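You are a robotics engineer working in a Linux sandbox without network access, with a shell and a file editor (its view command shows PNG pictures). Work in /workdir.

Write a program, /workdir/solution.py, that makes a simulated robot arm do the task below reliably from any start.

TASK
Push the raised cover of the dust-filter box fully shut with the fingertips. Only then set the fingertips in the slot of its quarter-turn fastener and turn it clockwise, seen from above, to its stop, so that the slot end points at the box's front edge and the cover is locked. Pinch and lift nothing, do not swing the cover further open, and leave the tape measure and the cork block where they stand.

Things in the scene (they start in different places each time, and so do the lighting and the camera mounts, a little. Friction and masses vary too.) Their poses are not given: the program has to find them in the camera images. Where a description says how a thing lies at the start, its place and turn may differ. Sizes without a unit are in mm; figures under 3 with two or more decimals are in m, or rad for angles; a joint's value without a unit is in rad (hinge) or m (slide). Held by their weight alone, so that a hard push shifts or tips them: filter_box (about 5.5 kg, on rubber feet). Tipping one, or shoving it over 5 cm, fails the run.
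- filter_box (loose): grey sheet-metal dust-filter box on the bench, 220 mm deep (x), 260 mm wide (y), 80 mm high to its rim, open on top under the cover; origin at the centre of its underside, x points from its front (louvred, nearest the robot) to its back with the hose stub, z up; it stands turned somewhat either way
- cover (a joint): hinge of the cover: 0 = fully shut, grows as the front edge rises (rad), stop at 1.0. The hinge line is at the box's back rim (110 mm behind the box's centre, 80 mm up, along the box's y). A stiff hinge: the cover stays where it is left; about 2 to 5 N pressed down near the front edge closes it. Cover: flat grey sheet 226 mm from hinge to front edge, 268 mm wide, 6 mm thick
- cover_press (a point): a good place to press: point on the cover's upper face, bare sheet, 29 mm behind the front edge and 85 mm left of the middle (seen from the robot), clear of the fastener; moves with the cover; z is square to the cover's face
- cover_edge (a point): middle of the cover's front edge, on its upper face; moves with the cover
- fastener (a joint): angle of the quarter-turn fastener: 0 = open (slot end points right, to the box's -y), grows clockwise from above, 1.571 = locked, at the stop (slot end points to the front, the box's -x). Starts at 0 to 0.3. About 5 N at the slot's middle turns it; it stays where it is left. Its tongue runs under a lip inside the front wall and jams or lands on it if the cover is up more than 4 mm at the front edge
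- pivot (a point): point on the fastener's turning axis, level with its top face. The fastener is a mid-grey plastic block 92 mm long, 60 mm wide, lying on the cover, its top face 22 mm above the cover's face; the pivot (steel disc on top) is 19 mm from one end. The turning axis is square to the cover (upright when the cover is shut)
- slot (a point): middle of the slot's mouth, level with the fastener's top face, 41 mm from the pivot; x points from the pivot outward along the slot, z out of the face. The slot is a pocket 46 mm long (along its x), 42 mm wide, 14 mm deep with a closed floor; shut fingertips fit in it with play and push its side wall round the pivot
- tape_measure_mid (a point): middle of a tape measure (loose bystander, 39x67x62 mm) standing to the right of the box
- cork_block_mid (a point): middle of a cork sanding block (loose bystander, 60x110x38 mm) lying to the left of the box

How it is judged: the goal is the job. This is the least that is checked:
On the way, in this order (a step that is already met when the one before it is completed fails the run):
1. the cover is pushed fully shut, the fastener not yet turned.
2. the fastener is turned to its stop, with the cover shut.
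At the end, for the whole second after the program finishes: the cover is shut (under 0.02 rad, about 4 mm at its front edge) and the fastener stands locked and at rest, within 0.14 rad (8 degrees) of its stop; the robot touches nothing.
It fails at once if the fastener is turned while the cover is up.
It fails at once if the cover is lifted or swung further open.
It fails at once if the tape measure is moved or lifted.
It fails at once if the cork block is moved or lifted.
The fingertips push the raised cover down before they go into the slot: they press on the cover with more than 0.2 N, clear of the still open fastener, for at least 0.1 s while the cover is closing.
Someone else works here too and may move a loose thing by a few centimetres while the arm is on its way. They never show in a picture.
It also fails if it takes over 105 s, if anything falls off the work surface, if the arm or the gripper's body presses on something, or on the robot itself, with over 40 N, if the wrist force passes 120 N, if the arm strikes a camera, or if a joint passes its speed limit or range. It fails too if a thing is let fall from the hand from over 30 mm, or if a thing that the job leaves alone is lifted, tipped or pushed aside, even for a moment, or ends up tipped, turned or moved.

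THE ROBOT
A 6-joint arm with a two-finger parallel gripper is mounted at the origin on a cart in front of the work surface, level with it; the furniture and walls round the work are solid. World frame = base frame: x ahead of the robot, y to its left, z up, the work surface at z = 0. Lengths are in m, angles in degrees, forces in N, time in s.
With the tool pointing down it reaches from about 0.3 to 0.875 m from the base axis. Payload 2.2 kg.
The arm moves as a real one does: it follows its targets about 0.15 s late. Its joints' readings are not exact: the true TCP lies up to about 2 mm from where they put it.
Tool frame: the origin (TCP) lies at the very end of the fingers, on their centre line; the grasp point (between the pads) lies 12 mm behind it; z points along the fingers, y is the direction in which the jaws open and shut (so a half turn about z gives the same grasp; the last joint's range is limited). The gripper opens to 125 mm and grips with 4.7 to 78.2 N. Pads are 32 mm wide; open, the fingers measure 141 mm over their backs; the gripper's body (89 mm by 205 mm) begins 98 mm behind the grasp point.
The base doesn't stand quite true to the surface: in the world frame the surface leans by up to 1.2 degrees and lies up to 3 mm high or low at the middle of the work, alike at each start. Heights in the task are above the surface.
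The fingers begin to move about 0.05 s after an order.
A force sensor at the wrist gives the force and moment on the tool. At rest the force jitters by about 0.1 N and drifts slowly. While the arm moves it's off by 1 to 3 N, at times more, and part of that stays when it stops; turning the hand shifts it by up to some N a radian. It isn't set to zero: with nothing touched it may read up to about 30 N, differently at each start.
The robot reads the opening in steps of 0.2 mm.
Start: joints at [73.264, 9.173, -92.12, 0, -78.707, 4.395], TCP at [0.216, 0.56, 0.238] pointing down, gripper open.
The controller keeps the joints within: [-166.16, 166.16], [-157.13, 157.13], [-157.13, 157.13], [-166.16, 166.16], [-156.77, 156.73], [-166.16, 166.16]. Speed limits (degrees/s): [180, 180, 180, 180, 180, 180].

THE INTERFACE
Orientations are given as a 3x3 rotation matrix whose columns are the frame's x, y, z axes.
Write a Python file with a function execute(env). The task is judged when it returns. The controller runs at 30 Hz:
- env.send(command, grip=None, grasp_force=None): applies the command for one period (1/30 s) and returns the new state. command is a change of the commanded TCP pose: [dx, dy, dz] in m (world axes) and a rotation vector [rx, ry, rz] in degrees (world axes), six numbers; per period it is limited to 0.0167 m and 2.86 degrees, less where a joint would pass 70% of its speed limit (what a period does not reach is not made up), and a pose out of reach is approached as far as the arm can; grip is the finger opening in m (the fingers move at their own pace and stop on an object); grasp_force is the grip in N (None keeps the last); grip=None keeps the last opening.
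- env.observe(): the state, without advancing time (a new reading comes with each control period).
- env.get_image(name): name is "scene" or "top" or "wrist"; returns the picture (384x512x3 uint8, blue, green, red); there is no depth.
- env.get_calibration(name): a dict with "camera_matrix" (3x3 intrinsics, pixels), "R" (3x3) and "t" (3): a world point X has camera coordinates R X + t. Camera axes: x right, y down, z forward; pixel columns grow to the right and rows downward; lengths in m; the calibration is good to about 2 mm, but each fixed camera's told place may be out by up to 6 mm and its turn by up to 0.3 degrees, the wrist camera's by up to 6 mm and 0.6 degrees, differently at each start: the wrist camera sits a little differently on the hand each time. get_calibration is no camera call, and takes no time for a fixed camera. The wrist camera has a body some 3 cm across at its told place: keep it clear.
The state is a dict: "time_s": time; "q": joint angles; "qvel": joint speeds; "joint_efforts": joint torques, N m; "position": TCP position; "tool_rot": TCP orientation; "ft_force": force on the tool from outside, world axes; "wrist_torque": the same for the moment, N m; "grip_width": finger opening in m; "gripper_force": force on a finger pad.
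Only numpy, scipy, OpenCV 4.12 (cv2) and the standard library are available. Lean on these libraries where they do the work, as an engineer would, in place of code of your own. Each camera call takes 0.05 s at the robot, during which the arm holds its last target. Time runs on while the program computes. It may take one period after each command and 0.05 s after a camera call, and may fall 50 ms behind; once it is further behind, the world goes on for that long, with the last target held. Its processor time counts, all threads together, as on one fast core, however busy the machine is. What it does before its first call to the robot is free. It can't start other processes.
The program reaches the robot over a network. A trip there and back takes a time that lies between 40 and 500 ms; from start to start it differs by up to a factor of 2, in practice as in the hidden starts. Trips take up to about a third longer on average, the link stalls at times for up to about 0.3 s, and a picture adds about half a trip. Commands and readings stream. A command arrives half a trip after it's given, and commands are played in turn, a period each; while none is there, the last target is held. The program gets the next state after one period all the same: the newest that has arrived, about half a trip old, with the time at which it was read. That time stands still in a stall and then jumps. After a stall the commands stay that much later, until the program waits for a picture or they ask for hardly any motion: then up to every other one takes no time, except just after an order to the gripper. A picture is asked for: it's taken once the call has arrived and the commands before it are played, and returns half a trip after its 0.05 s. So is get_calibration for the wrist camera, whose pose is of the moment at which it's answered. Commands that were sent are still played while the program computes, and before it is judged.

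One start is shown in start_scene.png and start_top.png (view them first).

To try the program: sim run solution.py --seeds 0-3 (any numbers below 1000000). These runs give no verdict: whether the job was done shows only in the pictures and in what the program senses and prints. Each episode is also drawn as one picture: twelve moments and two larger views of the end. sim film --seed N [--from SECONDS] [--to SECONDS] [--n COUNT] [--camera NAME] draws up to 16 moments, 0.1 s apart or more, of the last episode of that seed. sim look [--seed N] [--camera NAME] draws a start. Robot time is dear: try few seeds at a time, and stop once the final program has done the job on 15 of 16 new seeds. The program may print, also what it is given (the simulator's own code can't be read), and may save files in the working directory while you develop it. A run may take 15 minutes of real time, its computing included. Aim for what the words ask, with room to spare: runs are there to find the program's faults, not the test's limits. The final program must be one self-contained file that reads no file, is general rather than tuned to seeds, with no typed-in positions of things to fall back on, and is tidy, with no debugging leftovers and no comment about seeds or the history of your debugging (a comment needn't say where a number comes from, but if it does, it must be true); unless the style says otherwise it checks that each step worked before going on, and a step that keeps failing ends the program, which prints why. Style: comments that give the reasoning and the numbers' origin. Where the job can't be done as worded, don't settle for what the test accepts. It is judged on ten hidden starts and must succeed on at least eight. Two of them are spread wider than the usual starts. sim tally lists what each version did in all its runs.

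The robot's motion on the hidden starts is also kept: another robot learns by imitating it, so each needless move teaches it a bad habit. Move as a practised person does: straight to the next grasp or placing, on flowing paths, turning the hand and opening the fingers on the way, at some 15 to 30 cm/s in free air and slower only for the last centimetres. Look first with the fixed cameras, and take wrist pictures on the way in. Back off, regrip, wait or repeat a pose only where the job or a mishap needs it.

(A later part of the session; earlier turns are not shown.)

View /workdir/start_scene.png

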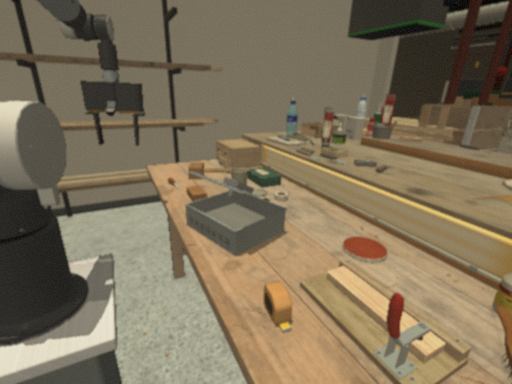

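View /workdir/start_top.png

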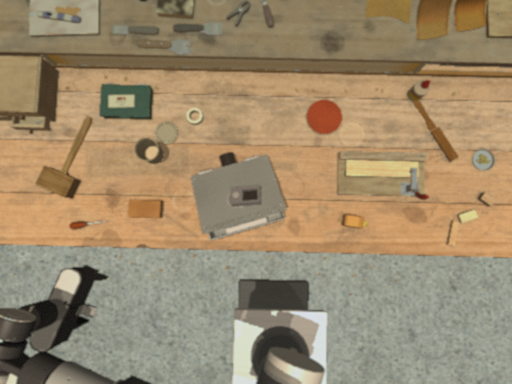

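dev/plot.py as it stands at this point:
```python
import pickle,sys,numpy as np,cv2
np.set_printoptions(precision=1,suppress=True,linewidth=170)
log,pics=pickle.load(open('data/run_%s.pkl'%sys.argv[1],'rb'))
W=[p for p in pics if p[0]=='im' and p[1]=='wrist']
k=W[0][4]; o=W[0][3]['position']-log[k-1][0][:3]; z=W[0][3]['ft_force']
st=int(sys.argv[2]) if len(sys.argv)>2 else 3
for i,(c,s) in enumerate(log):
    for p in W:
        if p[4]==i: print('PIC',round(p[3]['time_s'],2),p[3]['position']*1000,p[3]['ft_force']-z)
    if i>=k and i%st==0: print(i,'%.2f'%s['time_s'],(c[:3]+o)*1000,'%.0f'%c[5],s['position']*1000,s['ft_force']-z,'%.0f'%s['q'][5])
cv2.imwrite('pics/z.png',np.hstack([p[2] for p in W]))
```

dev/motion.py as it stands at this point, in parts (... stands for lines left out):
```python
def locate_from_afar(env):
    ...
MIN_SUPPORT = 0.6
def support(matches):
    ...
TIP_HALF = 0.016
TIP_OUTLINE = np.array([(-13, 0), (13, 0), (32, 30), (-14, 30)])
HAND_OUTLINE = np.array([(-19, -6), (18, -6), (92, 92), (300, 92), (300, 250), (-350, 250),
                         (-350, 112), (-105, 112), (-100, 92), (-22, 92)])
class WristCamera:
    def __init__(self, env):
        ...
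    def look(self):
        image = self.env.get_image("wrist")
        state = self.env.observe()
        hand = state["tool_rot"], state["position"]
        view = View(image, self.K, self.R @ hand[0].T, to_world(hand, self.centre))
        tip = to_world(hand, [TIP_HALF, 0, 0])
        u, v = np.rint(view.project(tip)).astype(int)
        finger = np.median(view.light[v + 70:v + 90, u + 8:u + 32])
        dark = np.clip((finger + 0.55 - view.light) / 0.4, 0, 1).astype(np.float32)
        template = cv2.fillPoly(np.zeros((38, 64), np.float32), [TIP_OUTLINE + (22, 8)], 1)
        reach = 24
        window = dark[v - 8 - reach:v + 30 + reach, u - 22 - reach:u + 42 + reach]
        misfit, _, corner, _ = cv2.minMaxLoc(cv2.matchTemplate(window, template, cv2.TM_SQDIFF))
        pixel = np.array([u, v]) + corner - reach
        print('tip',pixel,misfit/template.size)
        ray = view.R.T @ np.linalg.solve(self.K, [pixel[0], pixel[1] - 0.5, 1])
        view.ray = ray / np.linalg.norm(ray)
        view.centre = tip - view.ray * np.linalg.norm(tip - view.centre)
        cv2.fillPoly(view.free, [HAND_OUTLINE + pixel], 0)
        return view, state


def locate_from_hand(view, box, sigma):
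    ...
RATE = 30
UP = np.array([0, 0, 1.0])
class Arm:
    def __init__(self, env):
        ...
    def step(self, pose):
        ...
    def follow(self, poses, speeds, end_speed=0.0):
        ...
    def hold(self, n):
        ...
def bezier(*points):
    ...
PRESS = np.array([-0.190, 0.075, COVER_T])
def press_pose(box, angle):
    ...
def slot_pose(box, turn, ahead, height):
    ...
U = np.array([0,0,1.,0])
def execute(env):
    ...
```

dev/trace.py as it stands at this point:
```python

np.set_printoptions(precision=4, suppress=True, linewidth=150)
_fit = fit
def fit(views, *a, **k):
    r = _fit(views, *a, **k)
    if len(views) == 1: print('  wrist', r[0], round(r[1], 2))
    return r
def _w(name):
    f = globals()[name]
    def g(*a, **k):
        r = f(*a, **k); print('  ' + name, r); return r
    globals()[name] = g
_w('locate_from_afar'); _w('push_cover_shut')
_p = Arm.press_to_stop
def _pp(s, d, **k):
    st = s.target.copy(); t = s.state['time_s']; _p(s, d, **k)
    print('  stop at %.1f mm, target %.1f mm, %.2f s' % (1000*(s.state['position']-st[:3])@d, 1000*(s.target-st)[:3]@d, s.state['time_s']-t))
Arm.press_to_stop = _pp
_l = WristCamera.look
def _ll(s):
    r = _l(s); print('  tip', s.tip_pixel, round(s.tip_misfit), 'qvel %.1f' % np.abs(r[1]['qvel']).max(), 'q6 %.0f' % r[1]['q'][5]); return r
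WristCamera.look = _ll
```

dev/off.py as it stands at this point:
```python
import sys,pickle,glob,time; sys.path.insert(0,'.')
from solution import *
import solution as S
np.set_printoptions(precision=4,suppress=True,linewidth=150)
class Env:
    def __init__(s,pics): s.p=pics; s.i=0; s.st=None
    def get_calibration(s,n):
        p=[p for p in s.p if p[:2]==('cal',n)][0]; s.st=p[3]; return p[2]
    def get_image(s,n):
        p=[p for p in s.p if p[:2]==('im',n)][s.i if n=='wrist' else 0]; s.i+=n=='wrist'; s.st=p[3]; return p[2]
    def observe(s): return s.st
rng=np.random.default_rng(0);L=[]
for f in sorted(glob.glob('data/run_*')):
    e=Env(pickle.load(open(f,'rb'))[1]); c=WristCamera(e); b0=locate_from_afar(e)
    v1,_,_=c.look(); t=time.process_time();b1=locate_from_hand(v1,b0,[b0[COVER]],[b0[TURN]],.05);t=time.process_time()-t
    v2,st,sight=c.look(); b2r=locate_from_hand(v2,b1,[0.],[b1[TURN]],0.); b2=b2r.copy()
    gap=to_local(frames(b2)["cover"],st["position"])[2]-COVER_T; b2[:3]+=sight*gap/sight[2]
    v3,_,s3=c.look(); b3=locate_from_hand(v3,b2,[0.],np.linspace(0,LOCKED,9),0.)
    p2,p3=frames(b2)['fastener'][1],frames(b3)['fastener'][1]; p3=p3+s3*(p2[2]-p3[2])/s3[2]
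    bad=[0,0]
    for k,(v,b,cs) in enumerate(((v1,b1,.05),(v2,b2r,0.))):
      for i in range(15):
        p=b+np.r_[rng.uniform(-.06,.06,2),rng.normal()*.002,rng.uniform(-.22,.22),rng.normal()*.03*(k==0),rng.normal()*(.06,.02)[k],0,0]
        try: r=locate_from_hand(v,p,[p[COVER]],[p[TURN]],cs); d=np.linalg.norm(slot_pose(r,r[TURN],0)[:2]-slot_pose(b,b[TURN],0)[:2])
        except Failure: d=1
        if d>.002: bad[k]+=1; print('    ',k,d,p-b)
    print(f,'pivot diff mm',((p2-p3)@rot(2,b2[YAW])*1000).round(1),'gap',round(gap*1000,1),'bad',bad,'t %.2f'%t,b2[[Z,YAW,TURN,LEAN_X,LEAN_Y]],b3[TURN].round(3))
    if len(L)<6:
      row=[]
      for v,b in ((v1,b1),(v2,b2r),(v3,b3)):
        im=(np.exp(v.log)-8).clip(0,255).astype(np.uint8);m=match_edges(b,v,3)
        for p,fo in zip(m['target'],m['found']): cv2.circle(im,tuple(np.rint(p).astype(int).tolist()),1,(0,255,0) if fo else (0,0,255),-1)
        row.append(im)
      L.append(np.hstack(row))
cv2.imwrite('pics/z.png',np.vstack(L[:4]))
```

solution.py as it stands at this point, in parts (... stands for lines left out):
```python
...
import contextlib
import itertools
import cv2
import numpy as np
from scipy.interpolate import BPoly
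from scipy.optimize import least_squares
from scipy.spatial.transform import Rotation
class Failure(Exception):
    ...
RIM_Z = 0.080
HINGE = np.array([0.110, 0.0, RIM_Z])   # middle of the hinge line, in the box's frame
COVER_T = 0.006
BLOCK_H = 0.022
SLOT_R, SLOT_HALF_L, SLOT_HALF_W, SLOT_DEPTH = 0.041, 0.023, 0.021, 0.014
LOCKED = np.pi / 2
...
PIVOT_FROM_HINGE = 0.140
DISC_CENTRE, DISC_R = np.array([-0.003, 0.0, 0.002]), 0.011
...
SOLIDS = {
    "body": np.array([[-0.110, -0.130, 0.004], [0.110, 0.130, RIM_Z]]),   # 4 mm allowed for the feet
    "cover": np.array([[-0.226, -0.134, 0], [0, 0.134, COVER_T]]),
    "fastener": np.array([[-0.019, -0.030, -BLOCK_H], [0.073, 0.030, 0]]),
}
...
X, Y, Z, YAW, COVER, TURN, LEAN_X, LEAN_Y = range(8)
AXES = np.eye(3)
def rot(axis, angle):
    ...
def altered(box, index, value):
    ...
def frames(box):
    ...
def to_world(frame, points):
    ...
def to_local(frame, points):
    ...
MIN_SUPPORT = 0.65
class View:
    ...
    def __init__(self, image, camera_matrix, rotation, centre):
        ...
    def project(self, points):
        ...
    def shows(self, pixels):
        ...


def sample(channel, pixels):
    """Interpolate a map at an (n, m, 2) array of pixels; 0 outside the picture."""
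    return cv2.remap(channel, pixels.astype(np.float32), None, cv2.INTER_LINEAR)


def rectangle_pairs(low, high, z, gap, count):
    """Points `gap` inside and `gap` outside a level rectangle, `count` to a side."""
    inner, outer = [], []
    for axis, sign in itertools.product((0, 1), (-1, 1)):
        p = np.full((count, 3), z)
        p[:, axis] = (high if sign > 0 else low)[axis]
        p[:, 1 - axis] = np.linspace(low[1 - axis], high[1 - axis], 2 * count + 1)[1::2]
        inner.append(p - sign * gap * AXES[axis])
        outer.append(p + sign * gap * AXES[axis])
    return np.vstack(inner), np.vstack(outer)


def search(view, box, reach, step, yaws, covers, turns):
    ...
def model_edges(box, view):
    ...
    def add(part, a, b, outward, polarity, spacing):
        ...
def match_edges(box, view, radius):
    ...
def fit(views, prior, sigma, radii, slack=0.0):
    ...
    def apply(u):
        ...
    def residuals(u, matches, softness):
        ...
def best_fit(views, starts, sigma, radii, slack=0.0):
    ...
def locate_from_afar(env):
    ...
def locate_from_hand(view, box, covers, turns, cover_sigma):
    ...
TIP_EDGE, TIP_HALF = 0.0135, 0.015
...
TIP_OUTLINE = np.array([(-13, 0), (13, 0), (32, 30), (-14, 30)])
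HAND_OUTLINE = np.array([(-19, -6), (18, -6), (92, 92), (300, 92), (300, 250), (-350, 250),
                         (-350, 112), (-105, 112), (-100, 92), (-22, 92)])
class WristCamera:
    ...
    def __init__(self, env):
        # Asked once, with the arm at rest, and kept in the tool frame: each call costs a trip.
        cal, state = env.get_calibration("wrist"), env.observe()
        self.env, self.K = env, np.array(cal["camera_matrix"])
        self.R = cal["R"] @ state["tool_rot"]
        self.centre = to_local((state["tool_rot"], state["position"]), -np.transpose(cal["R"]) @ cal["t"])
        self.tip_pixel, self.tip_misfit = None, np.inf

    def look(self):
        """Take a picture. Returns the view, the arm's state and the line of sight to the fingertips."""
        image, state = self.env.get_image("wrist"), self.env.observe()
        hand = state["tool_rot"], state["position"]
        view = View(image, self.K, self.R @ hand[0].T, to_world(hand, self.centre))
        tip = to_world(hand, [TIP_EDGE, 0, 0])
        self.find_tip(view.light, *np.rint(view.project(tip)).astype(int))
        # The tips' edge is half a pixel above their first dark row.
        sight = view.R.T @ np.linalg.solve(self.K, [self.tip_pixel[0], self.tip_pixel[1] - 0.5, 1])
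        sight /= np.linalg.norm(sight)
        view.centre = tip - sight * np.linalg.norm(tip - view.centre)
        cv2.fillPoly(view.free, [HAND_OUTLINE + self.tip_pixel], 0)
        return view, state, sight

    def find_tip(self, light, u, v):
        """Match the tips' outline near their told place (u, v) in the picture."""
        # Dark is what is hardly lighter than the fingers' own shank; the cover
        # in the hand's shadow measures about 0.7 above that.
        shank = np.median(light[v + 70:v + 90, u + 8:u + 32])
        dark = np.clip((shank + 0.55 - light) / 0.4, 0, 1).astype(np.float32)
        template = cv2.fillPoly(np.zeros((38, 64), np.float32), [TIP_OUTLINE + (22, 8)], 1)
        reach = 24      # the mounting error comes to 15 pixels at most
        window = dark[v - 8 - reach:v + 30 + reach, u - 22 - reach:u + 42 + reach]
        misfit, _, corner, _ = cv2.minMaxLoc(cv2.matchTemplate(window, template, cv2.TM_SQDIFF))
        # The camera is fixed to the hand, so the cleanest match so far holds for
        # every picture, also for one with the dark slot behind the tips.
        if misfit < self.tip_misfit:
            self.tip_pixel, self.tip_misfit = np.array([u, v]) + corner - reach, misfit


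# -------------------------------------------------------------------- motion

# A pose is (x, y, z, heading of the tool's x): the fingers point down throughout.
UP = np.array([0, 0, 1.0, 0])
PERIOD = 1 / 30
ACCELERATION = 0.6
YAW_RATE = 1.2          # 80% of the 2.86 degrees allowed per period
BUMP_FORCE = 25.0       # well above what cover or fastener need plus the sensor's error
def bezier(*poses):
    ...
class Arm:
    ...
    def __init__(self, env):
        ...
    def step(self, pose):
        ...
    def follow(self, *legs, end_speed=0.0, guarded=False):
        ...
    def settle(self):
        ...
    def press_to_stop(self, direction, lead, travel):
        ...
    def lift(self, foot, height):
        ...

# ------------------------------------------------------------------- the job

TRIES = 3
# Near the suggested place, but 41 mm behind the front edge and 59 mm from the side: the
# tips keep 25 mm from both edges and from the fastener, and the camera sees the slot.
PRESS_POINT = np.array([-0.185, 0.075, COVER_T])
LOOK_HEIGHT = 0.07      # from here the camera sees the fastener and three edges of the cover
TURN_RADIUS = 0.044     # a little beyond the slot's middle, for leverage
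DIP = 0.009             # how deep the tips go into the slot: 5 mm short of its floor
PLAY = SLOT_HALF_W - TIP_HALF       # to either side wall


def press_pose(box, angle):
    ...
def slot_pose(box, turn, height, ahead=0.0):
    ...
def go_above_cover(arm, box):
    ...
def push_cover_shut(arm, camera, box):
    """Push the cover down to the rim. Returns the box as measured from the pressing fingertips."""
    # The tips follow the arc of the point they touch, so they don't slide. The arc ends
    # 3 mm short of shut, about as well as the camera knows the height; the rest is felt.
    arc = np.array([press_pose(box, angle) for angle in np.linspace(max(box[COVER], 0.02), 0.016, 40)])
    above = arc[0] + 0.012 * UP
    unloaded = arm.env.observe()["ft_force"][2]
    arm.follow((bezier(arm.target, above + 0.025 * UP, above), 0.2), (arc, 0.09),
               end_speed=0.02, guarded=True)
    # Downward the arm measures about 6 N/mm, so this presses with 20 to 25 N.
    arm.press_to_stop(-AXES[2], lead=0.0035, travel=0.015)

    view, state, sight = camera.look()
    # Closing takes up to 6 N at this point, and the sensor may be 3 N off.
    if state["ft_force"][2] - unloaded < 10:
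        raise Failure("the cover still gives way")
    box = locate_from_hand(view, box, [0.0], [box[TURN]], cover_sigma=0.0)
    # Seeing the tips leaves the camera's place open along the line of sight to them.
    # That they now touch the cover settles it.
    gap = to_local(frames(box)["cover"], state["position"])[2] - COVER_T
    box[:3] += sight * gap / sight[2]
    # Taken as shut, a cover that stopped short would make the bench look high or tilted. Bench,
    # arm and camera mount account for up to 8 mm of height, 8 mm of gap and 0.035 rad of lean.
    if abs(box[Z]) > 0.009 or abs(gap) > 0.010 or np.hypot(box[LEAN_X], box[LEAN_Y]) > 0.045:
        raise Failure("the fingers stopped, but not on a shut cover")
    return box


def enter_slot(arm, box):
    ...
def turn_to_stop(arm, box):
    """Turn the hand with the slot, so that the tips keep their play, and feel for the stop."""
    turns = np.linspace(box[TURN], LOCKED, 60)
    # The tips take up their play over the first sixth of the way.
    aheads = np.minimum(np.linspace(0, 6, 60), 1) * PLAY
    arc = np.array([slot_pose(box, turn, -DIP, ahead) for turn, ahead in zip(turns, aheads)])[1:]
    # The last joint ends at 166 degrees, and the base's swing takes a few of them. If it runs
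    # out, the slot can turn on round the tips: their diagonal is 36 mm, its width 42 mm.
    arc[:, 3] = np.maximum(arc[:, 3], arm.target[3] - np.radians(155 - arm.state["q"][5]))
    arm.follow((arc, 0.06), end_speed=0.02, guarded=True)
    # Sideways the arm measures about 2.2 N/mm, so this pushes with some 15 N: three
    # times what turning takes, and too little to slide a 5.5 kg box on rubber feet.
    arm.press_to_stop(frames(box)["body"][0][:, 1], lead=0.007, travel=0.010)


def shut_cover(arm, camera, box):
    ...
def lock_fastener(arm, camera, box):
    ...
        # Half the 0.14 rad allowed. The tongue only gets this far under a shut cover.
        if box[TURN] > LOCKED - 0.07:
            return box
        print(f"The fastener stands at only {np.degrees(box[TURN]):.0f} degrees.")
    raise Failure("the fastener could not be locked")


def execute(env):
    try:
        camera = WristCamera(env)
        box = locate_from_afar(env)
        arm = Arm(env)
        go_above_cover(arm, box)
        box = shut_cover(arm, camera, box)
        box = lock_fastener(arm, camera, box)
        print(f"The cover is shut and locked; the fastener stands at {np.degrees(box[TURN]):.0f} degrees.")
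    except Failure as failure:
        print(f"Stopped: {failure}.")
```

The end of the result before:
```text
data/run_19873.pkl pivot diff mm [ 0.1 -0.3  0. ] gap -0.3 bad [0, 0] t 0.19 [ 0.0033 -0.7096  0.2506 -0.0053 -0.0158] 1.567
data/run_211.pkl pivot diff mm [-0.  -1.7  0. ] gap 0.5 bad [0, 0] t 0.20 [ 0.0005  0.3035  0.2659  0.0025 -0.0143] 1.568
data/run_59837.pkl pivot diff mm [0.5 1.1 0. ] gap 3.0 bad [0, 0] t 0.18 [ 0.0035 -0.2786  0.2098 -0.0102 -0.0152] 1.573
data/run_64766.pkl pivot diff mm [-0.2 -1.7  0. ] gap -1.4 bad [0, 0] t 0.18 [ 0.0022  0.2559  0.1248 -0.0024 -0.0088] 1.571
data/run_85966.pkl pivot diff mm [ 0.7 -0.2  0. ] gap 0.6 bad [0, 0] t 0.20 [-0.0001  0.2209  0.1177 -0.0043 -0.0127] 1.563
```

```bash
cd /workdir; cat > dev/faultA.py <<'E'

_es = enter_slot; _n = [0]
def enter_slot(arm, box):
    _n[0] += 1
    if _n[0] == 1: box[:3] += 0.014 * frames(box)['body'][0][:, 0]
    _es(arm, box)
E
cat > dev/faultB.py <<'E'

_pc = push_cover_shut; _n = [0]
def push_cover_shut(arm, camera, box):
    _n[0] += 1
    if _n[0] == 1: box = box.copy(); box[:3] += frames(box)['body'][0] @ [0.03, 0.02, 0]
    return _pc(arm, camera, box)
E
cat solution.py dev/trace.py dev/faultA.py dev/wrap.py > dev/tryA.py; cat solution.py dev/trace.py dev/faultB.py dev/wrap.py > dev/tryB.py; sim run dev/tryA.py --seeds 4;  sim run dev/tryB.py --seeds 6
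```

```text
seed 4: ran (23.47 s, 1.25 s of it while the program computed)
  peaks (forces smoothed over 0.04 s; joint_speed as a share of its limit): {'wrist_N': 40.12, 'joint_speed': 0.41}
  printed:
      locate_from_afar [ 0.5644  0.0167  0.0009 -0.342   0.4922  0.1541 -0.0167 -0.004 ]
      tip [292 211] 87 qvel 0.3 q6 45
      wrist [ 0.5749  0.0196 -0.0014 -0.3455  0.4654  0.1231 -0.0081 -0.0065] 0.97
      wrist [ 0.5749  0.0196 -0.0014 -0.3456  0.4651  0.1227 -0.008  -0.0066] 0.99
      wrist [ 0.5749  0.0196 -0.0013 -0.3457  0.4648  0.1222 -0.0079 -0.0067] 0.98
      wrist [ 0.5748  0.0195 -0.0014 -0.3452  0.4656  0.1229 -0.0088 -0.0062] 0.97
      stop at -0.9 mm, target 4.4 mm, 1.05 s
      tip [292 211] 87 qvel 0.1 q6 44
      wrist [ 0.573   0.0217 -0.0018 -0.333   0.      0.1048 -0.0095 -0.0136] 0.86
      wrist [ 0.5728  0.022  -0.0021 -0.3319  0.      0.1052 -0.0067 -0.0126] 0.89
      wrist [ 0.573   0.0217 -0.0018 -0.3331  0.      0.1046 -0.0094 -0.0136] 0.85
      wrist [ 0.5729  0.0219 -0.002  -0.3321  0.      0.1048 -0.007  -0.013 ] 0.89
      push_cover_shut [ 0.5744  0.0217  0.0027 -0.3321  0.      0.1048 -0.007  -0.013 ]
    Turning the fastener, try 1: the fingertips did not go into the slot.
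      tip [292 211] 87 qvel 0.3 q6 29
      wrist [ 0.5708  0.0212  0.0006 -0.3344  0.     -0.2063 -0.0097 -0.0089] 0.82
      wrist [ 0.5708  0.0211  0.0008 -0.3347  0.      0.0385 -0.0101 -0.012 ] 0.99
      wrist [ 0.5708  0.0211  0.0008 -0.3347  0.      0.0387 -0.0103 -0.0116] 0.99
      wrist [ 0.5708  0.0211  0.0008 -0.3348  0.      0.0383 -0.0101 -0.0117] 0.99
    The fastener stands at only 2 degrees.
      stop at 0.5 mm, target 8.7 mm, 1.35 s
      tip [292 211] 87 qvel 0.2 q6 120
      wrist [ 0.5737  0.0213  0.0008 -0.3348  0.      1.5577 -0.0139 -0.0158] 0.96
      wrist [ 0.5737  0.0213  0.0008 -0.3348  0.      1.5572 -0.0138 -0.016 ] 0.96
      wrist [ 0.5737  0.0213  0.0008 -0.3347  0.      1.5574 -0.0136 -0.0157] 0.96
      wrist [ 0.5737  0.0214  0.0008 -0.3341  0.      1.3407 -0.011  -0.0169] 0.74
    The cover is shut and locked; the fastener stands at 89 degrees.
    log 86174
seed 4 drawn, picture: /workdir/pics/film_19_4.png
1 run
seed 6: ran (23.37 s, 1.39 s of it while the program computed)
  peaks (forces smoothed over 0.04 s; joint_speed as a share of its limit): {'wrist_N': 22.58, 'joint_speed': 0.41}
  printed:
      locate_from_afar [ 0.5643  0.0982  0.0016 -0.3197  0.6033  0.2428 -0.0109 -0.0017]
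      tip [296 217] 44 qvel 0.5 q6 55
      wrist [ 0.5709  0.1009  0.0041 -0.3289  0.5868  0.2044 -0.006  -0.0058] 0.95
      wrist [ 0.5709  0.101   0.0041 -0.329   0.5867  0.2036 -0.006  -0.0059] 0.95
      wrist [ 0.571   0.101   0.0041 -0.3289  0.5866  0.2042 -0.0059 -0.006 ] 0.95
      wrist [ 0.571   0.101   0.0041 -0.329   0.5866  0.2039 -0.0059 -0.0059] 0.95
      stop at 5.3 mm, target 9.4 mm, 1.35 s
      tip [296 218] 34 qvel 0.1 q6 55
      wrist [ 0.6001  0.1068  0.0019 -0.45    0.      0.1829 -0.0085 -0.0082] 0.12
      wrist [ 0.6082  0.089   0.0004 -0.3204  0.      0.2048 -0.0072 -0.0088] 0.42
      wrist [ 0.6107  0.0872  0.0061 -0.3208  0.      0.2236 -0.0078 -0.0088] 0.42
      wrist [ 0.6096  0.0875  0.0078 -0.3205  0.      0.1836 -0.0049 -0.0108] 0.47
    Shutting the cover, try 1: the wrist camera does not show the box as expected.
      tip [296 218] 34 qvel 0.3 q6 55
      wrist [ 0.57    0.1004  0.0069 -0.3226 -0.0051  0.1825 -0.0076 -0.0075] 0.97
      wrist [ 0.57    0.1004  0.0069 -0.3226 -0.0051  0.1825 -0.0076 -0.0075] 0.97
      wrist [ 0.57    0.1004  0.0069 -0.3226 -0.005   0.1827 -0.0075 -0.0076] 0.97
      wrist [ 0.57    0.1004  0.0069 -0.3225 -0.005   0.1823 -0.0074 -0.0076] 0.97
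      stop at 8.1 mm, target 13.1 mm, 2.38 s
      tip [296 218] 34 qvel 0.1 q6 54
      wrist [ 0.5716  0.1009  0.0042 -0.3221  0.      0.1789 -0.0034 -0.0207] 0.91
      wrist [ 0.5716  0.1009  0.0042 -0.3224  0.      0.1786 -0.003  -0.0207] 0.91
      wrist [ 0.5716  0.1009  0.0043 -0.3225  0.      0.1787 -0.0032 -0.021 ] 0.91
      wrist [ 0.5716  0.1009  0.0042 -0.3222  0.      0.1793 -0.0032 -0.0206] 0.91
      push_cover_shut [ 0.5708  0.1011  0.002  -0.3221  0.      0.1789 -0.0034 -0.0207]
      stop at -0.5 mm, target 7.6 mm, 0.87 s
      tip [296 218] 34 qvel 0.8 q6 128
      wrist [ 0.57    0.0976  0.0064 -0.3222  0.      1.5699 -0.0138 -0.0205] 0.91
      wrist [ 0.57    0.0976  0.0064 -0.3221  0.      1.5706 -0.0137 -0.0211] 0.91
      wrist [ 0.57    0.0976  0.0063 -0.3223  0.      1.5703 -0.014  -0.0206] 0.91
      wrist [ 0.57    0.0977  0.0064 -0.322   0.      1.5711 -0.0133 -0.0205] 0.91
    The cover is shut and locked; the fastener stands at 90 degrees.
    log 24210
seed 6 drawn, picture: /workdir/pics/film_20_6.png
1 run
```

```bash
cd /workdir; python3 dev/plot.py 24210 >/dev/null; python3 -c "
import cv2;a=cv2.imread('pics/z.png');cv2.imwrite('pics/z.png',a[:,:1536])"
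```

View /workdir/pics/z.png

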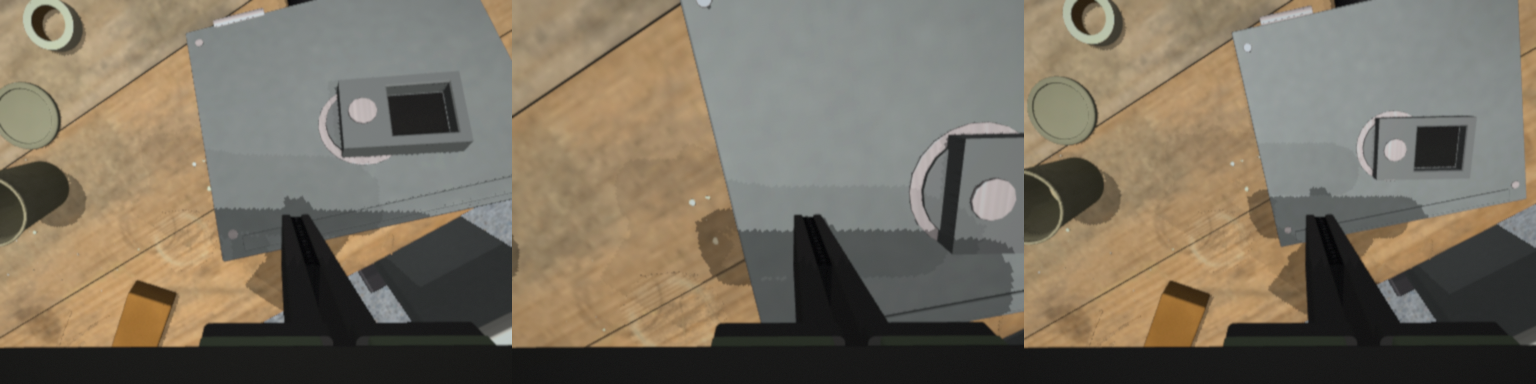

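```bash
cd /workdir; python3 - <<'E'
s=open('solution.py').read()
s=s.replace("# from here the camera sees the fastener and three edges of the cover","# from here the camera sees the whole fastener and much of the cover")
s=s.replace("their diagonal is 36 mm","their diagonal is about 35 mm")
s=s.replace('''def execute(env):''','''def report(step, box):
    heading, cover, turn = np.degrees(box[[YAW, COVER, TURN]])
    print(f"{step}: box at ({box[X]:.3f}, {box[Y]:.3f}) m, heading {heading:.0f}, "
          f"cover {cover:.0f}, fastener {turn:.0f} degrees.")


def execute(env):''').replace('''        arm = Arm(env)
''','''        report("Found", box)
        arm = Arm(env)
''').replace('''        box = lock_fastener(arm, camera, box)
        print(f"The cover is shut and locked; the fastener stands at {np.degrees(box[TURN]):.0f} degrees.")
''','''        report("Shut", box)
        box = lock_fastener(arm, camera, box)
        report("Locked", box)
''')
open('solution.py','w').write(s)
E
sim run solution.py --seeds 100-107
```

```text
seed 100: ran (17.34 s, 1.03 s of it while the program computed)
  peaks (forces smoothed over 0.04 s; joint_speed as a share of its limit): {'wrist_N': 20.17, 'joint_speed': 0.41}
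  printed:
    Found: box at (0.576, 0.053) m, heading -3, cover 34, fastener 10 degrees.
    Shut: box at (0.579, 0.052) m, heading -3, cover 0, fastener 10 degrees.
    Locked: box at (0.575, 0.049) m, heading -3, cover 0, fastener 90 degrees.
seed 101: ran (16.04 s, 0.92 s of it while the program computed)
  peaks (forces smoothed over 0.04 s; joint_speed as a share of its limit): {'wrist_N': 22.93, 'joint_speed': 0.41}
  printed:
    Found: box at (0.580, 0.038) m, heading 7, cover 23, fastener 13 degrees.
    Shut: box at (0.583, 0.031) m, heading 7, cover 0, fastener 15 degrees.
    Locked: box at (0.583, 0.031) m, heading 7, cover 0, fastener 90 degrees.
seed 102: ran (17.69 s, 1.02 s of it while the program computed)
  peaks (forces smoothed over 0.04 s; joint_speed as a share of its limit): {'wrist_N': 34.56, 'joint_speed': 0.41}
  printed:
    Found: box at (0.584, -0.016) m, heading -6, cover 30, fastener 16 degrees.
    Shut: box at (0.590, -0.010) m, heading -6, cover 0, fastener 8 degrees.
    Locked: box at (0.588, -0.011) m, heading -6, cover 0, fastener 90 degrees.
seed 103: ran (15.75 s, 0.97 s of it while the program computed)
  peaks (forces smoothed over 0.04 s; joint_speed as a share of its limit): {'wrist_N': 32.87, 'joint_speed': 0.41}
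  printed:
    Found: box at (0.524, -0.004) m, heading 5, cover 33, fastener 3 degrees.
    Shut: box at (0.530, -0.007) m, heading 5, cover 0, fastener 1 degrees.
    Locked: box at (0.530, -0.007) m, heading 4, cover 0, fastener 90 degrees.
seed 104: ran (15.5 s, 0.92 s of it while the program computed)
  peaks (forces smoothed over 0.04 s; joint_speed as a share of its limit): {'wrist_N': 22.01, 'joint_speed': 0.41}
  printed:
    Found: box at (0.563, 0.054) m, heading -4, cover 24, fastener 15 degrees.
    Shut: box at (0.571, 0.051) m, heading -4, cover 0, fastener 12 degrees.
    Locked: box at (0.569, 0.051) m, heading -4, cover 0, fastener 90 degrees.
seed 105: ran (18.11 s, 0.88 s of it while the program computed)
  peaks (forces smoothed over 0.04 s; joint_speed as a share of its limit): {'wrist_N': 25.97, 'joint_speed': 0.41}
  printed:
    Found: box at (0.578, 0.145) m, heading 5, cover 25, fastener 6 degrees.
    Shut: box at (0.581, 0.147) m, heading 6, cover 0, fastener 3 degrees.
    Locked: box at (0.580, 0.146) m, heading 5, cover 0, fastener 90 degrees.
seed 106: ran (25.42 s, 1.52 s of it while the program computed)
  peaks (forces smoothed over 0.04 s; joint_speed as a share of its limit): {'wrist_N': 60.37, 'joint_speed': 0.19}
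  printed:
    Found: box at (0.489, 0.067) m, heading 1, cover 34, fastener 2 degrees.
    Shut: box at (0.507, 0.080) m, heading 1, cover 0, fastener 2 degrees.
    Turning the fastener, try 1: the fingertips did not go into the slot.
    The fastener stands at only -0 degrees.
    Turning the fastener, try 2: the fingertips did not go into the slot.
    The fastener stands at only -0 degrees.
    Turning the fastener, try 3: the fingertips did not go into the slot.
    The fastener stands at only -1 degrees.
    Stopped: the fastener could not be locked.
seed 107: ran (15.81 s, 0.94 s of it while the program computed)
  peaks (forces smoothed over 0.04 s; joint_speed as a share of its limit): {'wrist_N': 22.23, 'joint_speed': 0.41}
  printed:
    Found: box at (0.539, 0.038) m, heading -14, cover 26, fastener 4 degrees.
    Shut: box at (0.541, 0.045) m, heading -14, cover 0, fastener 1 degrees.
    Locked: box at (0.540, 0.043) m, heading -14, cover 0, fastener 90 degrees.
seed 100 drawn, picture: /workdir/pics/film_28_100.png
seed 101 drawn, picture: /workdir/pics/film_28_101.png
seed 102 drawn, picture: /workdir/pics/film_28_102.png
seed 103 drawn, picture: /workdir/pics/film_28_103.png
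seed 104 drawn, picture: /workdir/pics/film_28_104.png
seed 105 drawn, picture: /workdir/pics/film_28_105.png
seed 106 drawn, picture: /workdir/pics/film_28_106.png
seed 107 drawn, picture: /workdir/pics/film_28_107.png
8 run
```

```bash
cd /workdir; cat solution.py dev/trace.py dev/wrap.py > dev/try.py; sim run dev/try.py --seeds 106 | tee /tmp/o; T=$(grep ' log ' /tmp/o | awk '{print $2}'); python3 dev/plot.py $T 5 | head -70; python3 -c "
import cv2,numpy as np;a=cv2.imread('pics/z.png');cv2.imwrite('pics/z.png',a[:,:2048])"
```

View /workdir/pics/z.png

View /workdir/pics/film_28_106.png

```text
seed 106: ran (25.52 s, 1.62 s of it while the program computed)
  peaks (forces smoothed over 0.04 s; joint_speed as a share of its limit): {'wrist_N': 60.07, 'joint_speed': 0.19}
  printed:
      locate_from_afar [ 0.4889  0.0666  0.0011  0.0205  0.5927  0.0285 -0.0108 -0.0087]
    Found: box at (0.489, 0.067) m, heading 1, cover 34, fastener 2 degrees.
      tip [300 228] 208 qvel 0.2 q6 24
      wrist [ 0.5006  0.0744 -0.002   0.0063  0.5763  0.0403 -0.0067 -0.0071] 0.92
      wrist [ 0.5006  0.0743 -0.0021  0.0065  0.5763  0.0405 -0.007  -0.0071] 0.92
      wrist [ 0.5006  0.0743 -0.0021  0.0065  0.5762  0.0401 -0.0069 -0.0071] 0.92
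      wrist [ 0.5007  0.0744 -0.002   0.0065  0.576   0.0405 -0.0068 -0.0072] 0.92
      stop at 0.3 mm, target 4.3 mm, 0.92 s
      tip [305 238] 199 qvel 0.1 q6 27
      wrist [ 0.5054  0.079  -0.0032  0.015   0.      0.0293 -0.0027 -0.0184] 0.91
      wrist [ 0.5054  0.079  -0.0032  0.0153  0.      0.0296 -0.0029 -0.0184] 0.93
      wrist [ 0.5054  0.079  -0.0032  0.0151  0.      0.0297 -0.0026 -0.018 ] 0.91
      wrist [ 0.5054  0.079  -0.0032  0.0149  0.      0.0297 -0.0028 -0.0182] 0.91
      push_cover_shut [ 0.5072  0.0796  0.0013  0.0153  0.      0.0296 -0.0029 -0.0184]
    Shut: box at (0.507, 0.080) m, heading 1, cover 0, fastener 2 degrees.
    Turning the fastener, try 1: the fingertips did not go into the slot.
      tip [305 238] 199 qvel 0.4 q6 11
      wrist [ 0.5043  0.0791 -0.0009  0.0158  0.     -0.0019 -0.0106 -0.0139] 0.96
      wrist [ 0.5043  0.0791 -0.0009  0.0158  0.     -0.0019 -0.0106 -0.0139] 0.96
      wrist [ 0.5042  0.0791 -0.0009  0.0158  0.     -0.0027 -0.0114 -0.0137] 0.96
      wrist [ 0.5042  0.0791 -0.0009  0.0159  0.     -0.0015 -0.0106 -0.0136] 0.96
    The fastener stands at only -0 degrees.
    Turning the fastener, try 2: the fingertips did not go into the slot.
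      tip [305 238] 199 qvel 0.4 q6 9
      wrist [ 0.5049  0.0795 -0.0016  0.016   0.     -0.0075 -0.0131 -0.0165] 0.97
      wrist [ 0.5049  0.0795 -0.0016  0.0161  0.     -0.0078 -0.0129 -0.0167] 0.97
      wrist [ 0.5049  0.0795 -0.0016  0.0161  0.     -0.0078 -0.0129 -0.0167] 0.97
      wrist [ 0.5049  0.0795 -0.0016  0.016   0.     -0.0077 -0.0133 -0.0164] 0.97
    The fastener stands at only -0 degrees.
    Turning the fastener, try 3: the fingertips did not go into the slot.
      tip [305 238] 199 qvel 0.3 q6 8
      wrist [ 0.5037  0.0793 -0.0006  0.0145  0.     -0.0088 -0.0113 -0.0146] 0.97
      wrist [ 0.5037  0.0793 -0.0006  0.0145  0.     -0.0088 -0.0113 -0.0146] 0.97
      wrist [ 0.5037  0.0793 -0.0006  0.0145  0.     -0.0084 -0.0113 -0.0144] 0.97
      wrist [ 0.5037  0.0793 -0.0006  0.0145  0.     -0.0086 -0.0114 -0.0144] 0.97
    The fastener stands at only -1 degrees.
    Stopped: the fastener could not be locked.
    log 79154
seed 106 drawn, picture: /workdir/pics/film_29_106.png
1 run
PIC 5.72 [447.2 148.1 272.9] [0. 0. 0.]
70 5.92 [447.3 148.2 272.3] -69 [447.4 147.8 272.8] [0.3 0.1 0.3] 24
75 6.00 [449.6 148.7 261.4] -70 [447.4 147.7 272.8] [0.1 0.3 0.3] 24
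80 6.12 [454.4 149.8 234.4] -70 [447.5 147.6 272.7] [0.2 0.1 0.5] 24
85 6.42 [457.  150.3 203.7] -71 [447.5 147.5 272.7] [0.2 0.4 0.2] 24
90 6.52 [454.  150.3 186.7] -71 [447.7 147.5 272.7] [-0.2  0.1  0.4] 24
95 6.68 [447.  150.2 173.5] -71 [451.  148.6 269.4] [0.1 0.2 1. ] 24
100 6.93 [440.9 150.  160. ] -71 [454.6 149.  238.1] [-0.2  0.5  1.5] 25
105 7.06 [435.7 149.9 146.1] -71 [457.1 149.6 217. ] [ 0.5 -0.2 -0.2] 25
110 7.24 [431.4 149.8 131.9] -71 [457.  149.3 195.5] [-0.2  0.8  0.1] 26
115 7.41 [428.2 149.7 117.4] -71 [453.1 148.9 183.5] [0.  0.8 2.6] 26
120 7.59 [426.  149.6 102.7] -71 [445.4 148.8 168.6] [-0.6  0.1  1.9] 26
125 7.77 [424.8 149.5  88.8] -71 [439.4 149.1 154.2] [ 0.2 -0.2  1.6] 26
130 7.92 [424.7 149.5  84.4] -71 [435.4 149.3 142.3] [-1.2  0.3  2.1] 27
135 8.08 [424.7 149.5  83.1] -71 [431.3 149.2 127.6] [-0.6 -0.6  0.7] 27
140 8.22 [424.7 149.5  82.5] -71 [428.8 149.1 115.7] [-0.6  0.6  0.5] 27
145 8.38 [424.7 149.5  82.2] -71 [426.7 148.9 100.9] [-0.2 -0.2  0.6] 27
150 8.41 [424.7 149.5  82. ] -71 [426.5 148.9  98.7] [ 0.6 -0.6  0.6] 27
155 8.57 [424.7 149.5  81.8] -71 [425.6 148.9  87.7] [ 0.6 -0.7 -0.5] 27
PIC 9.75 [425.7 148.9  85.6] [-7.3 -1.6 23.1]
160 9.97 [424.7 149.4  84.7] -71 [425.7 148.9  85.7] [-7.2 -1.5 23.1] 27
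165 10.19 [426.3 145.9 102. ] -71 [425.7 148.9  85.7] [-7.2 -1.7 23.1] 27
170 10.34 [434.2 127.7 125.8] -71 [425.7 148.9  85.6] [-7.4 -1.7 23. ] 27
175 10.52 [446.2 100.3 138.9] -70 [425.7 148.9  85.7] [-7.2 -1.8 23.1] 27
180 10.72 [459.2  70.4 141.7] -70 [425.6 148.9  85.9] [-1.5 -1.2  7.5] 27
185 10.88 [471.   43.3 132.5] -70 [423.4 148.2  88.6] [ 0.4 -0.3 -1.5] 27
190 11.03 [474.4  35.5 117.5] -70 [427.8 142.  107.7] [-0.9  1.   0.7] 26
195 11.20 [474.6  35.5 109.2] -70 [439.  121.7 129.8] [0.6 0.8 1.1] 23
200 11.28 [474.7  35.4 101.1] -70 [444.3 109.6 135.9] [1.9 1.3 0.9] 21
205 11.37 [474.8  35.4  99.8] -70 [451.2  93.7 141. ] [ 0.8 -0.   0.9] 19
210 11.65 [474.8  35.4  99.8] -70 [471.   45.9 134.5] [0.6 0.8 0.6] 12
215 11.82 [474.8  35.4  99.8] -70 [475.8  36.2 120.3] [ 0.5 -0.4  1.1] 11
220 11.99 [474.8  35.4  99.8] -70 [475.7  35.8 110.5] [-0.5  0.8  0.4] 11
225 12.16 [474.8  35.4  99.8] -70 [477.   36.1 108.9] [-10.2   3.7  38.4] 10
230 12.38 [474.8  35.4  99.8] -70 [477.6  36.5 108.7] [-12.5   5.4  43.7] 10
235 12.52 [474.8  35.4  99.8] -70 [477.6  36.5 108.6] [-12.8   5.3  44. ] 10
240 12.68 [475.2  35.6 101. ] -70 [477.6  36.5 108.6] [-12.9   5.4  43.9] 10
245 12.85 [477.6  36.5 108.6] -70 [477.6  36.5 108.7] [-13.    5.4  44. ] 10
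250 13.04 [477.6  36.5 124.6] -70 [477.6  36.5 108.6] [-12.9   5.4  43.8] 10
255 13.21 [477.6  36.5 155.7] -70 [477.6  36.5 108.7] [-12.9   5.3  43.9] 10
260 13.38 [477.6  36.5 179.7] -70 [477.6  36.5 108.8] [-12.    5.4  39.3] 10
265 13.46 [477.6  36.5 187.7] -70 [477.6  36.6 109.2] [-8.4  4.7 25.8] 10
PIC 14.57 [477.9  36.  187. ] [0.  0.2 0.4]
270 14.83 [477.6  36.5 187.3] -70 [478.2  36.  187.6] [0.1 0.1 0.2] 11
275 15.01 [476.4  36.3 176.4] -69 [478.2  36.1 187.7] [0.2 0.1 0.2] 11
280 15.16 [474.4  36.  149.9] -68 [478.3  36.1 187.8] [0.1 0.2 0.1] 11
285 15.32 [473.5  35.9 123.7] -68 [478.3  35.9 187.7] [0.2 0.2 0.3] 11
290 15.58 [473.5  35.8 112.2] -68 [478.3  36.  187.8] [0.2 0.1 0. ] 11
295 15.75 [473.6  35.8 104.2] -68 [479.4  36.1 181.6] [-0.7  0.3  2.1] 10
300 15.91 [473.7  35.7  98.2] -68 [476.6  35.6 159.4] [-0.   0.7  0.9] 9
305 16.09 [473.7  35.7  98.2] -68 [473.3  35.1 128.9] [ 0.8 -0.3 -1.6] 9
310 16.26 [473.7  35.7  98.2] -68 [473.5  35.1 115.1] [ 0.1  0.5 -0.9] 9
315 16.39 [473.7  35.7  98.2] -68 [475.2  35.4 112.2] [0.7 0.  0.4] 9
320 16.56 [473.7  35.7  98.2] -68 [475.7  35.2 109. ] [-8.7  2.2 31.9] 9
325 16.63 [473.7  35.7  98.2] -68 [475.9  35.2 108.6] [-13.2   2.5  44.9] 9
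330 16.92 [473.7  35.7  98.2] -68 [476.1  35.1 108.4] [-16.7   2.7  53. ] 9
335 17.05 [473.7  35.7  98.2] -68 [476.1  35.1 108.4] [-16.7   2.5  53.1] 9
340 17.22 [474.6  35.5 102.4] -68 [476.1  35.1 108.4] [-16.6   2.6  53.1] 9
345 17.43 [476.   35.1 110.7] -68 [476.   35.1 108.4] [-16.7   2.6  53.1] 9
350 17.56 [476.   35.1 130.3] -68 [476.   35.1 108.4] [-16.8   2.5  53.1] 9
355 17.73 [476.   35.1 162. ] -68 [476.   35.1 108.4] [-16.7   2.6  53.3] 9
360 17.89 [476.   35.1 182.3] -68 [476.   35.1 108.4] [-15.6   3.   50.5] 9
365 18.07 [476.   35.1 187.3] -68 [475.7  35.2 109.6] [-5.4  3.9 14.2] 9
PIC 19.05 [476.3  34.4 186.7] [-0.1  0.2  0.3]
370 19.43 [476.   35.2 186.1] -68 [476.6  34.5 187.4] [-0.1  0.2  0.2] 9
375 19.52 [475.3  35.7 171.9] -68 [476.7  34.5 187.4] [0.2 0.3 0.2] 9
380 19.72 [474.4  36.4 143. ] -68 [476.7  34.5 187.4] [-0.   0.4  0.1] 9
385 19.88 [474.1  36.6 119.7] -67 [476.7  34.5 187.4] [-0.   0.5  0.3] 9
390 20.15 [474.1  36.5 109.9] -67 [477.4  34.6 187.2] [-0.   0.3  0.9] 9
395 20.31 [474.3  36.4 101.8] -67 [477.5  34.6 173.9] [ 0.1  1.3 -0.1] 9
```

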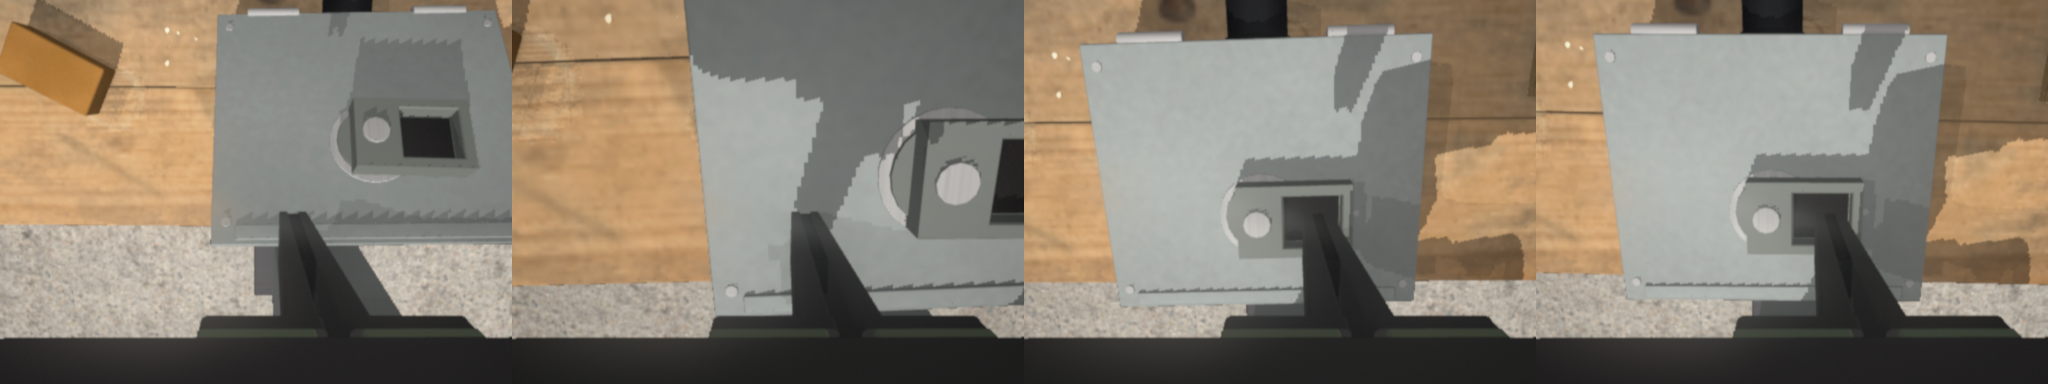

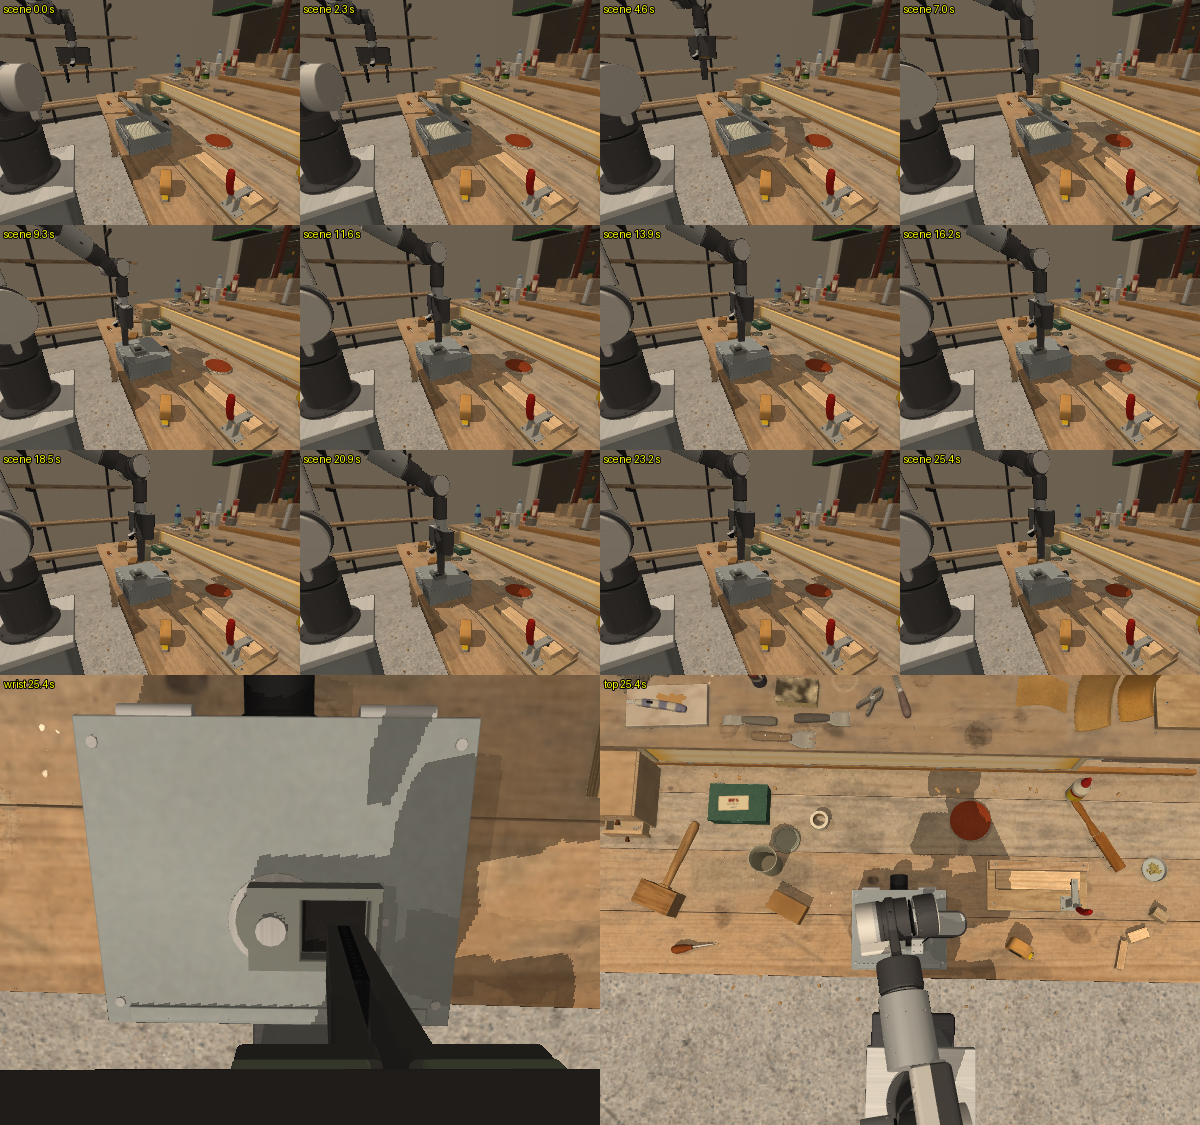

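```bash
cd /workdir; python3 - <<'E'
s=open('solution.py').read()
a=s.index('    def find_tip(');b=s.index('# -------------------------------------------------------------------- motion')
s=s[:a]+'''    def find_tip(self, light, told):
        """The pixel, near their `told` one, at which the outline of the dark tips fits best."""
        # Edges are matched, not grey levels, which glare on the lens can lift above those of a shadow.
        mask = cv2.fillPoly(np.zeros((48, 70), np.float32), [TIP_OUTLINE + (22, 8)], 1)
        template = gradient(cv2.GaussianBlur(1 - mask, (0, 0), 0.7))[:34]
        template[:12] *= 2      # the short end edge alone fixes the row, so it counts double
        edges = gradient(light)
        # Compressed, so that a faint edge in the right place outweighs a strong one beside it.
        edges /= np.sqrt(np.linalg.norm(edges, axis=2, keepdims=True) + 0.01)
        reach = 18              # the mounting error comes to 15 pixels at most
        u, v = told - (22, 8) - reach
        window = edges[v:v + 34 + 2 * reach, u:u + 70 + 2 * reach]
        # The camera is fixed to the hand, so the pictures add up: the tips stay, the background changes.
        self.tip_score = self.tip_score + cv2.matchTemplate(window, template, cv2.TM_CCORR)
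        return told - reach + cv2.minMaxLoc(self.tip_score)[3]


'''+s[b:]
s=s.replace("self.tip_pixel, self.tip_misfit = None, np.inf","self.tip_score = 0")
s=s.replace("self.find_tip(view.light, *np.rint(view.project(tip)).astype(int))","pixel = self.find_tip(view.light, np.rint(view.project(tip)).astype(int))")
s=s.replace("[self.tip_pixel[0], self.tip_pixel[1] - 0.5, 1]","[pixel[0], pixel[1] - 0.5, 1]").replace("HAND_OUTLINE + self.tip_pixel","HAND_OUTLINE + pixel")
s=s.replace('''def rectangle_pairs(''','''def gradient(channel):
    return np.dstack([cv2.Sobel(channel, cv2.CV_32F, *order, scale=1 / 8) for order in ((1, 0), (0, 1))])


def rectangle_pairs(''')
s=s.replace("# 3 mm short of shut, about","# 4.5 mm short of shut, about").replace("max(box[COVER], 0.02), 0.016, 40)","max(box[COVER], 0.03), 0.024, 40)").replace("travel=0.015","travel=0.016")
open('solution.py','w').write(s)
s=open('dev/trace.py').read()
s=s[:s.index('_l = Wrist')]+'''_l = WristCamera.find_tip
def _ll(s,*a):
    r = _l(s,*a); print('  tip', r); return r
WristCamera.find_tip = _ll
'''
open('dev/trace.py','w').write(s)
E
cat > dev/tip.py <<'E'
exec(open('dev/off.py').read().split('rng=')[0])
rng=np.random.default_rng(1);T=[]
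yy,xx=np.mgrid[:384,:512]
def glare(im):
    c=np.array([293,218])+rng.normal(size=2)*18;s=rng.uniform(12,60);a=rng.uniform(.1,.6)
    w=np.exp(-((xx-c[0])**2+(yy-c[1])**2)/2/s/s)[...,None];bl=cv2.GaussianBlur(im,(0,0),rng.uniform(.5,2.5))
    return np.clip((im*(1-w)+bl*w)*(1-a*w)+a*w*200+rng.normal(size=im.shape)*1.5,0,255).astype(np.uint8)
for f in sorted(glob.glob('data/run_*')):
    P=pickle.load(open(f,'rb'))[1]; e=Env(P); c=WristCamera(e); ims=[p[2] for p in P if p[:2]==('im','wrist')]
    told=np.rint(View(ims[0],c.K,c.R,c.centre).project(np.array([TIP_EDGE,0,0]))).astype(int)
    li=lambda im:View(im,c.K,c.R,c.centre).light
    single=[]
    for im in ims[:3]: c.tip_score=0; single.append(c.find_tip(li(im),told).tolist())
    c.tip_score=0; c.find_tip(li(ims[0]),told); r=c.find_tip(li(ims[1]),told); err=[]
    for i in range(40):
        c.tip_score=0
        for im in ims[:2]: st=rng.bit_generator.state; g=glare(im); q=c.find_tip(li(g),told); rng.bit_generator.state=st
        rng.random(); rng.normal(size=50); err.append(np.abs(q-r).max())
    print(f,told,single,r,'glare err',np.bincount(err))
    o=cv2.resize(ims[1][190:260,255:335],None,fx=5,fy=5,interpolation=cv2.INTER_CUBIC);cv2.polylines(o,[((TIP_OUTLINE+r-(255,190))*5+2).astype(np.int32)],True,(0,255,0));T.append(o)
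cv2.imwrite('pics/z.png',np.vstack([np.hstack(T[:4]),np.hstack(T[4:8])]))
E
python3 dev/tip.py
```

View /workdir/pics/z.png

```text
data/run_19873.pkl [292 214] [[289, 215], [289, 215], [299, 232]] [289 215] glare err [32  8]
data/run_211.pkl [292 214] [[294, 219], [294, 219], [295, 221]] [294 219] glare err [29  9  2]
data/run_24210.pkl [292 214] [[295, 216], [296, 216], [295, 216]] [296 216] glare err [26 14]
data/run_59837.pkl [292 214] [[294, 221], [294, 221], [294, 221]] [294 221] glare err [27 13]
data/run_64766.pkl [292 214] [[292, 214], [292, 214], [293, 217]] [292 214] glare err [38  2]
data/run_79154.pkl [292 214] [[293, 213], [293, 213], [274, 197]] [293 213] glare err [37  3]
data/run_85966.pkl [292 214] [[284, 218], [284, 218], [282, 204]] [284 218] glare err [36  4]
data/run_86174.pkl [292 214] [[291, 209], [291, 209], [274, 196]] [291 209] glare err [37  3]
```

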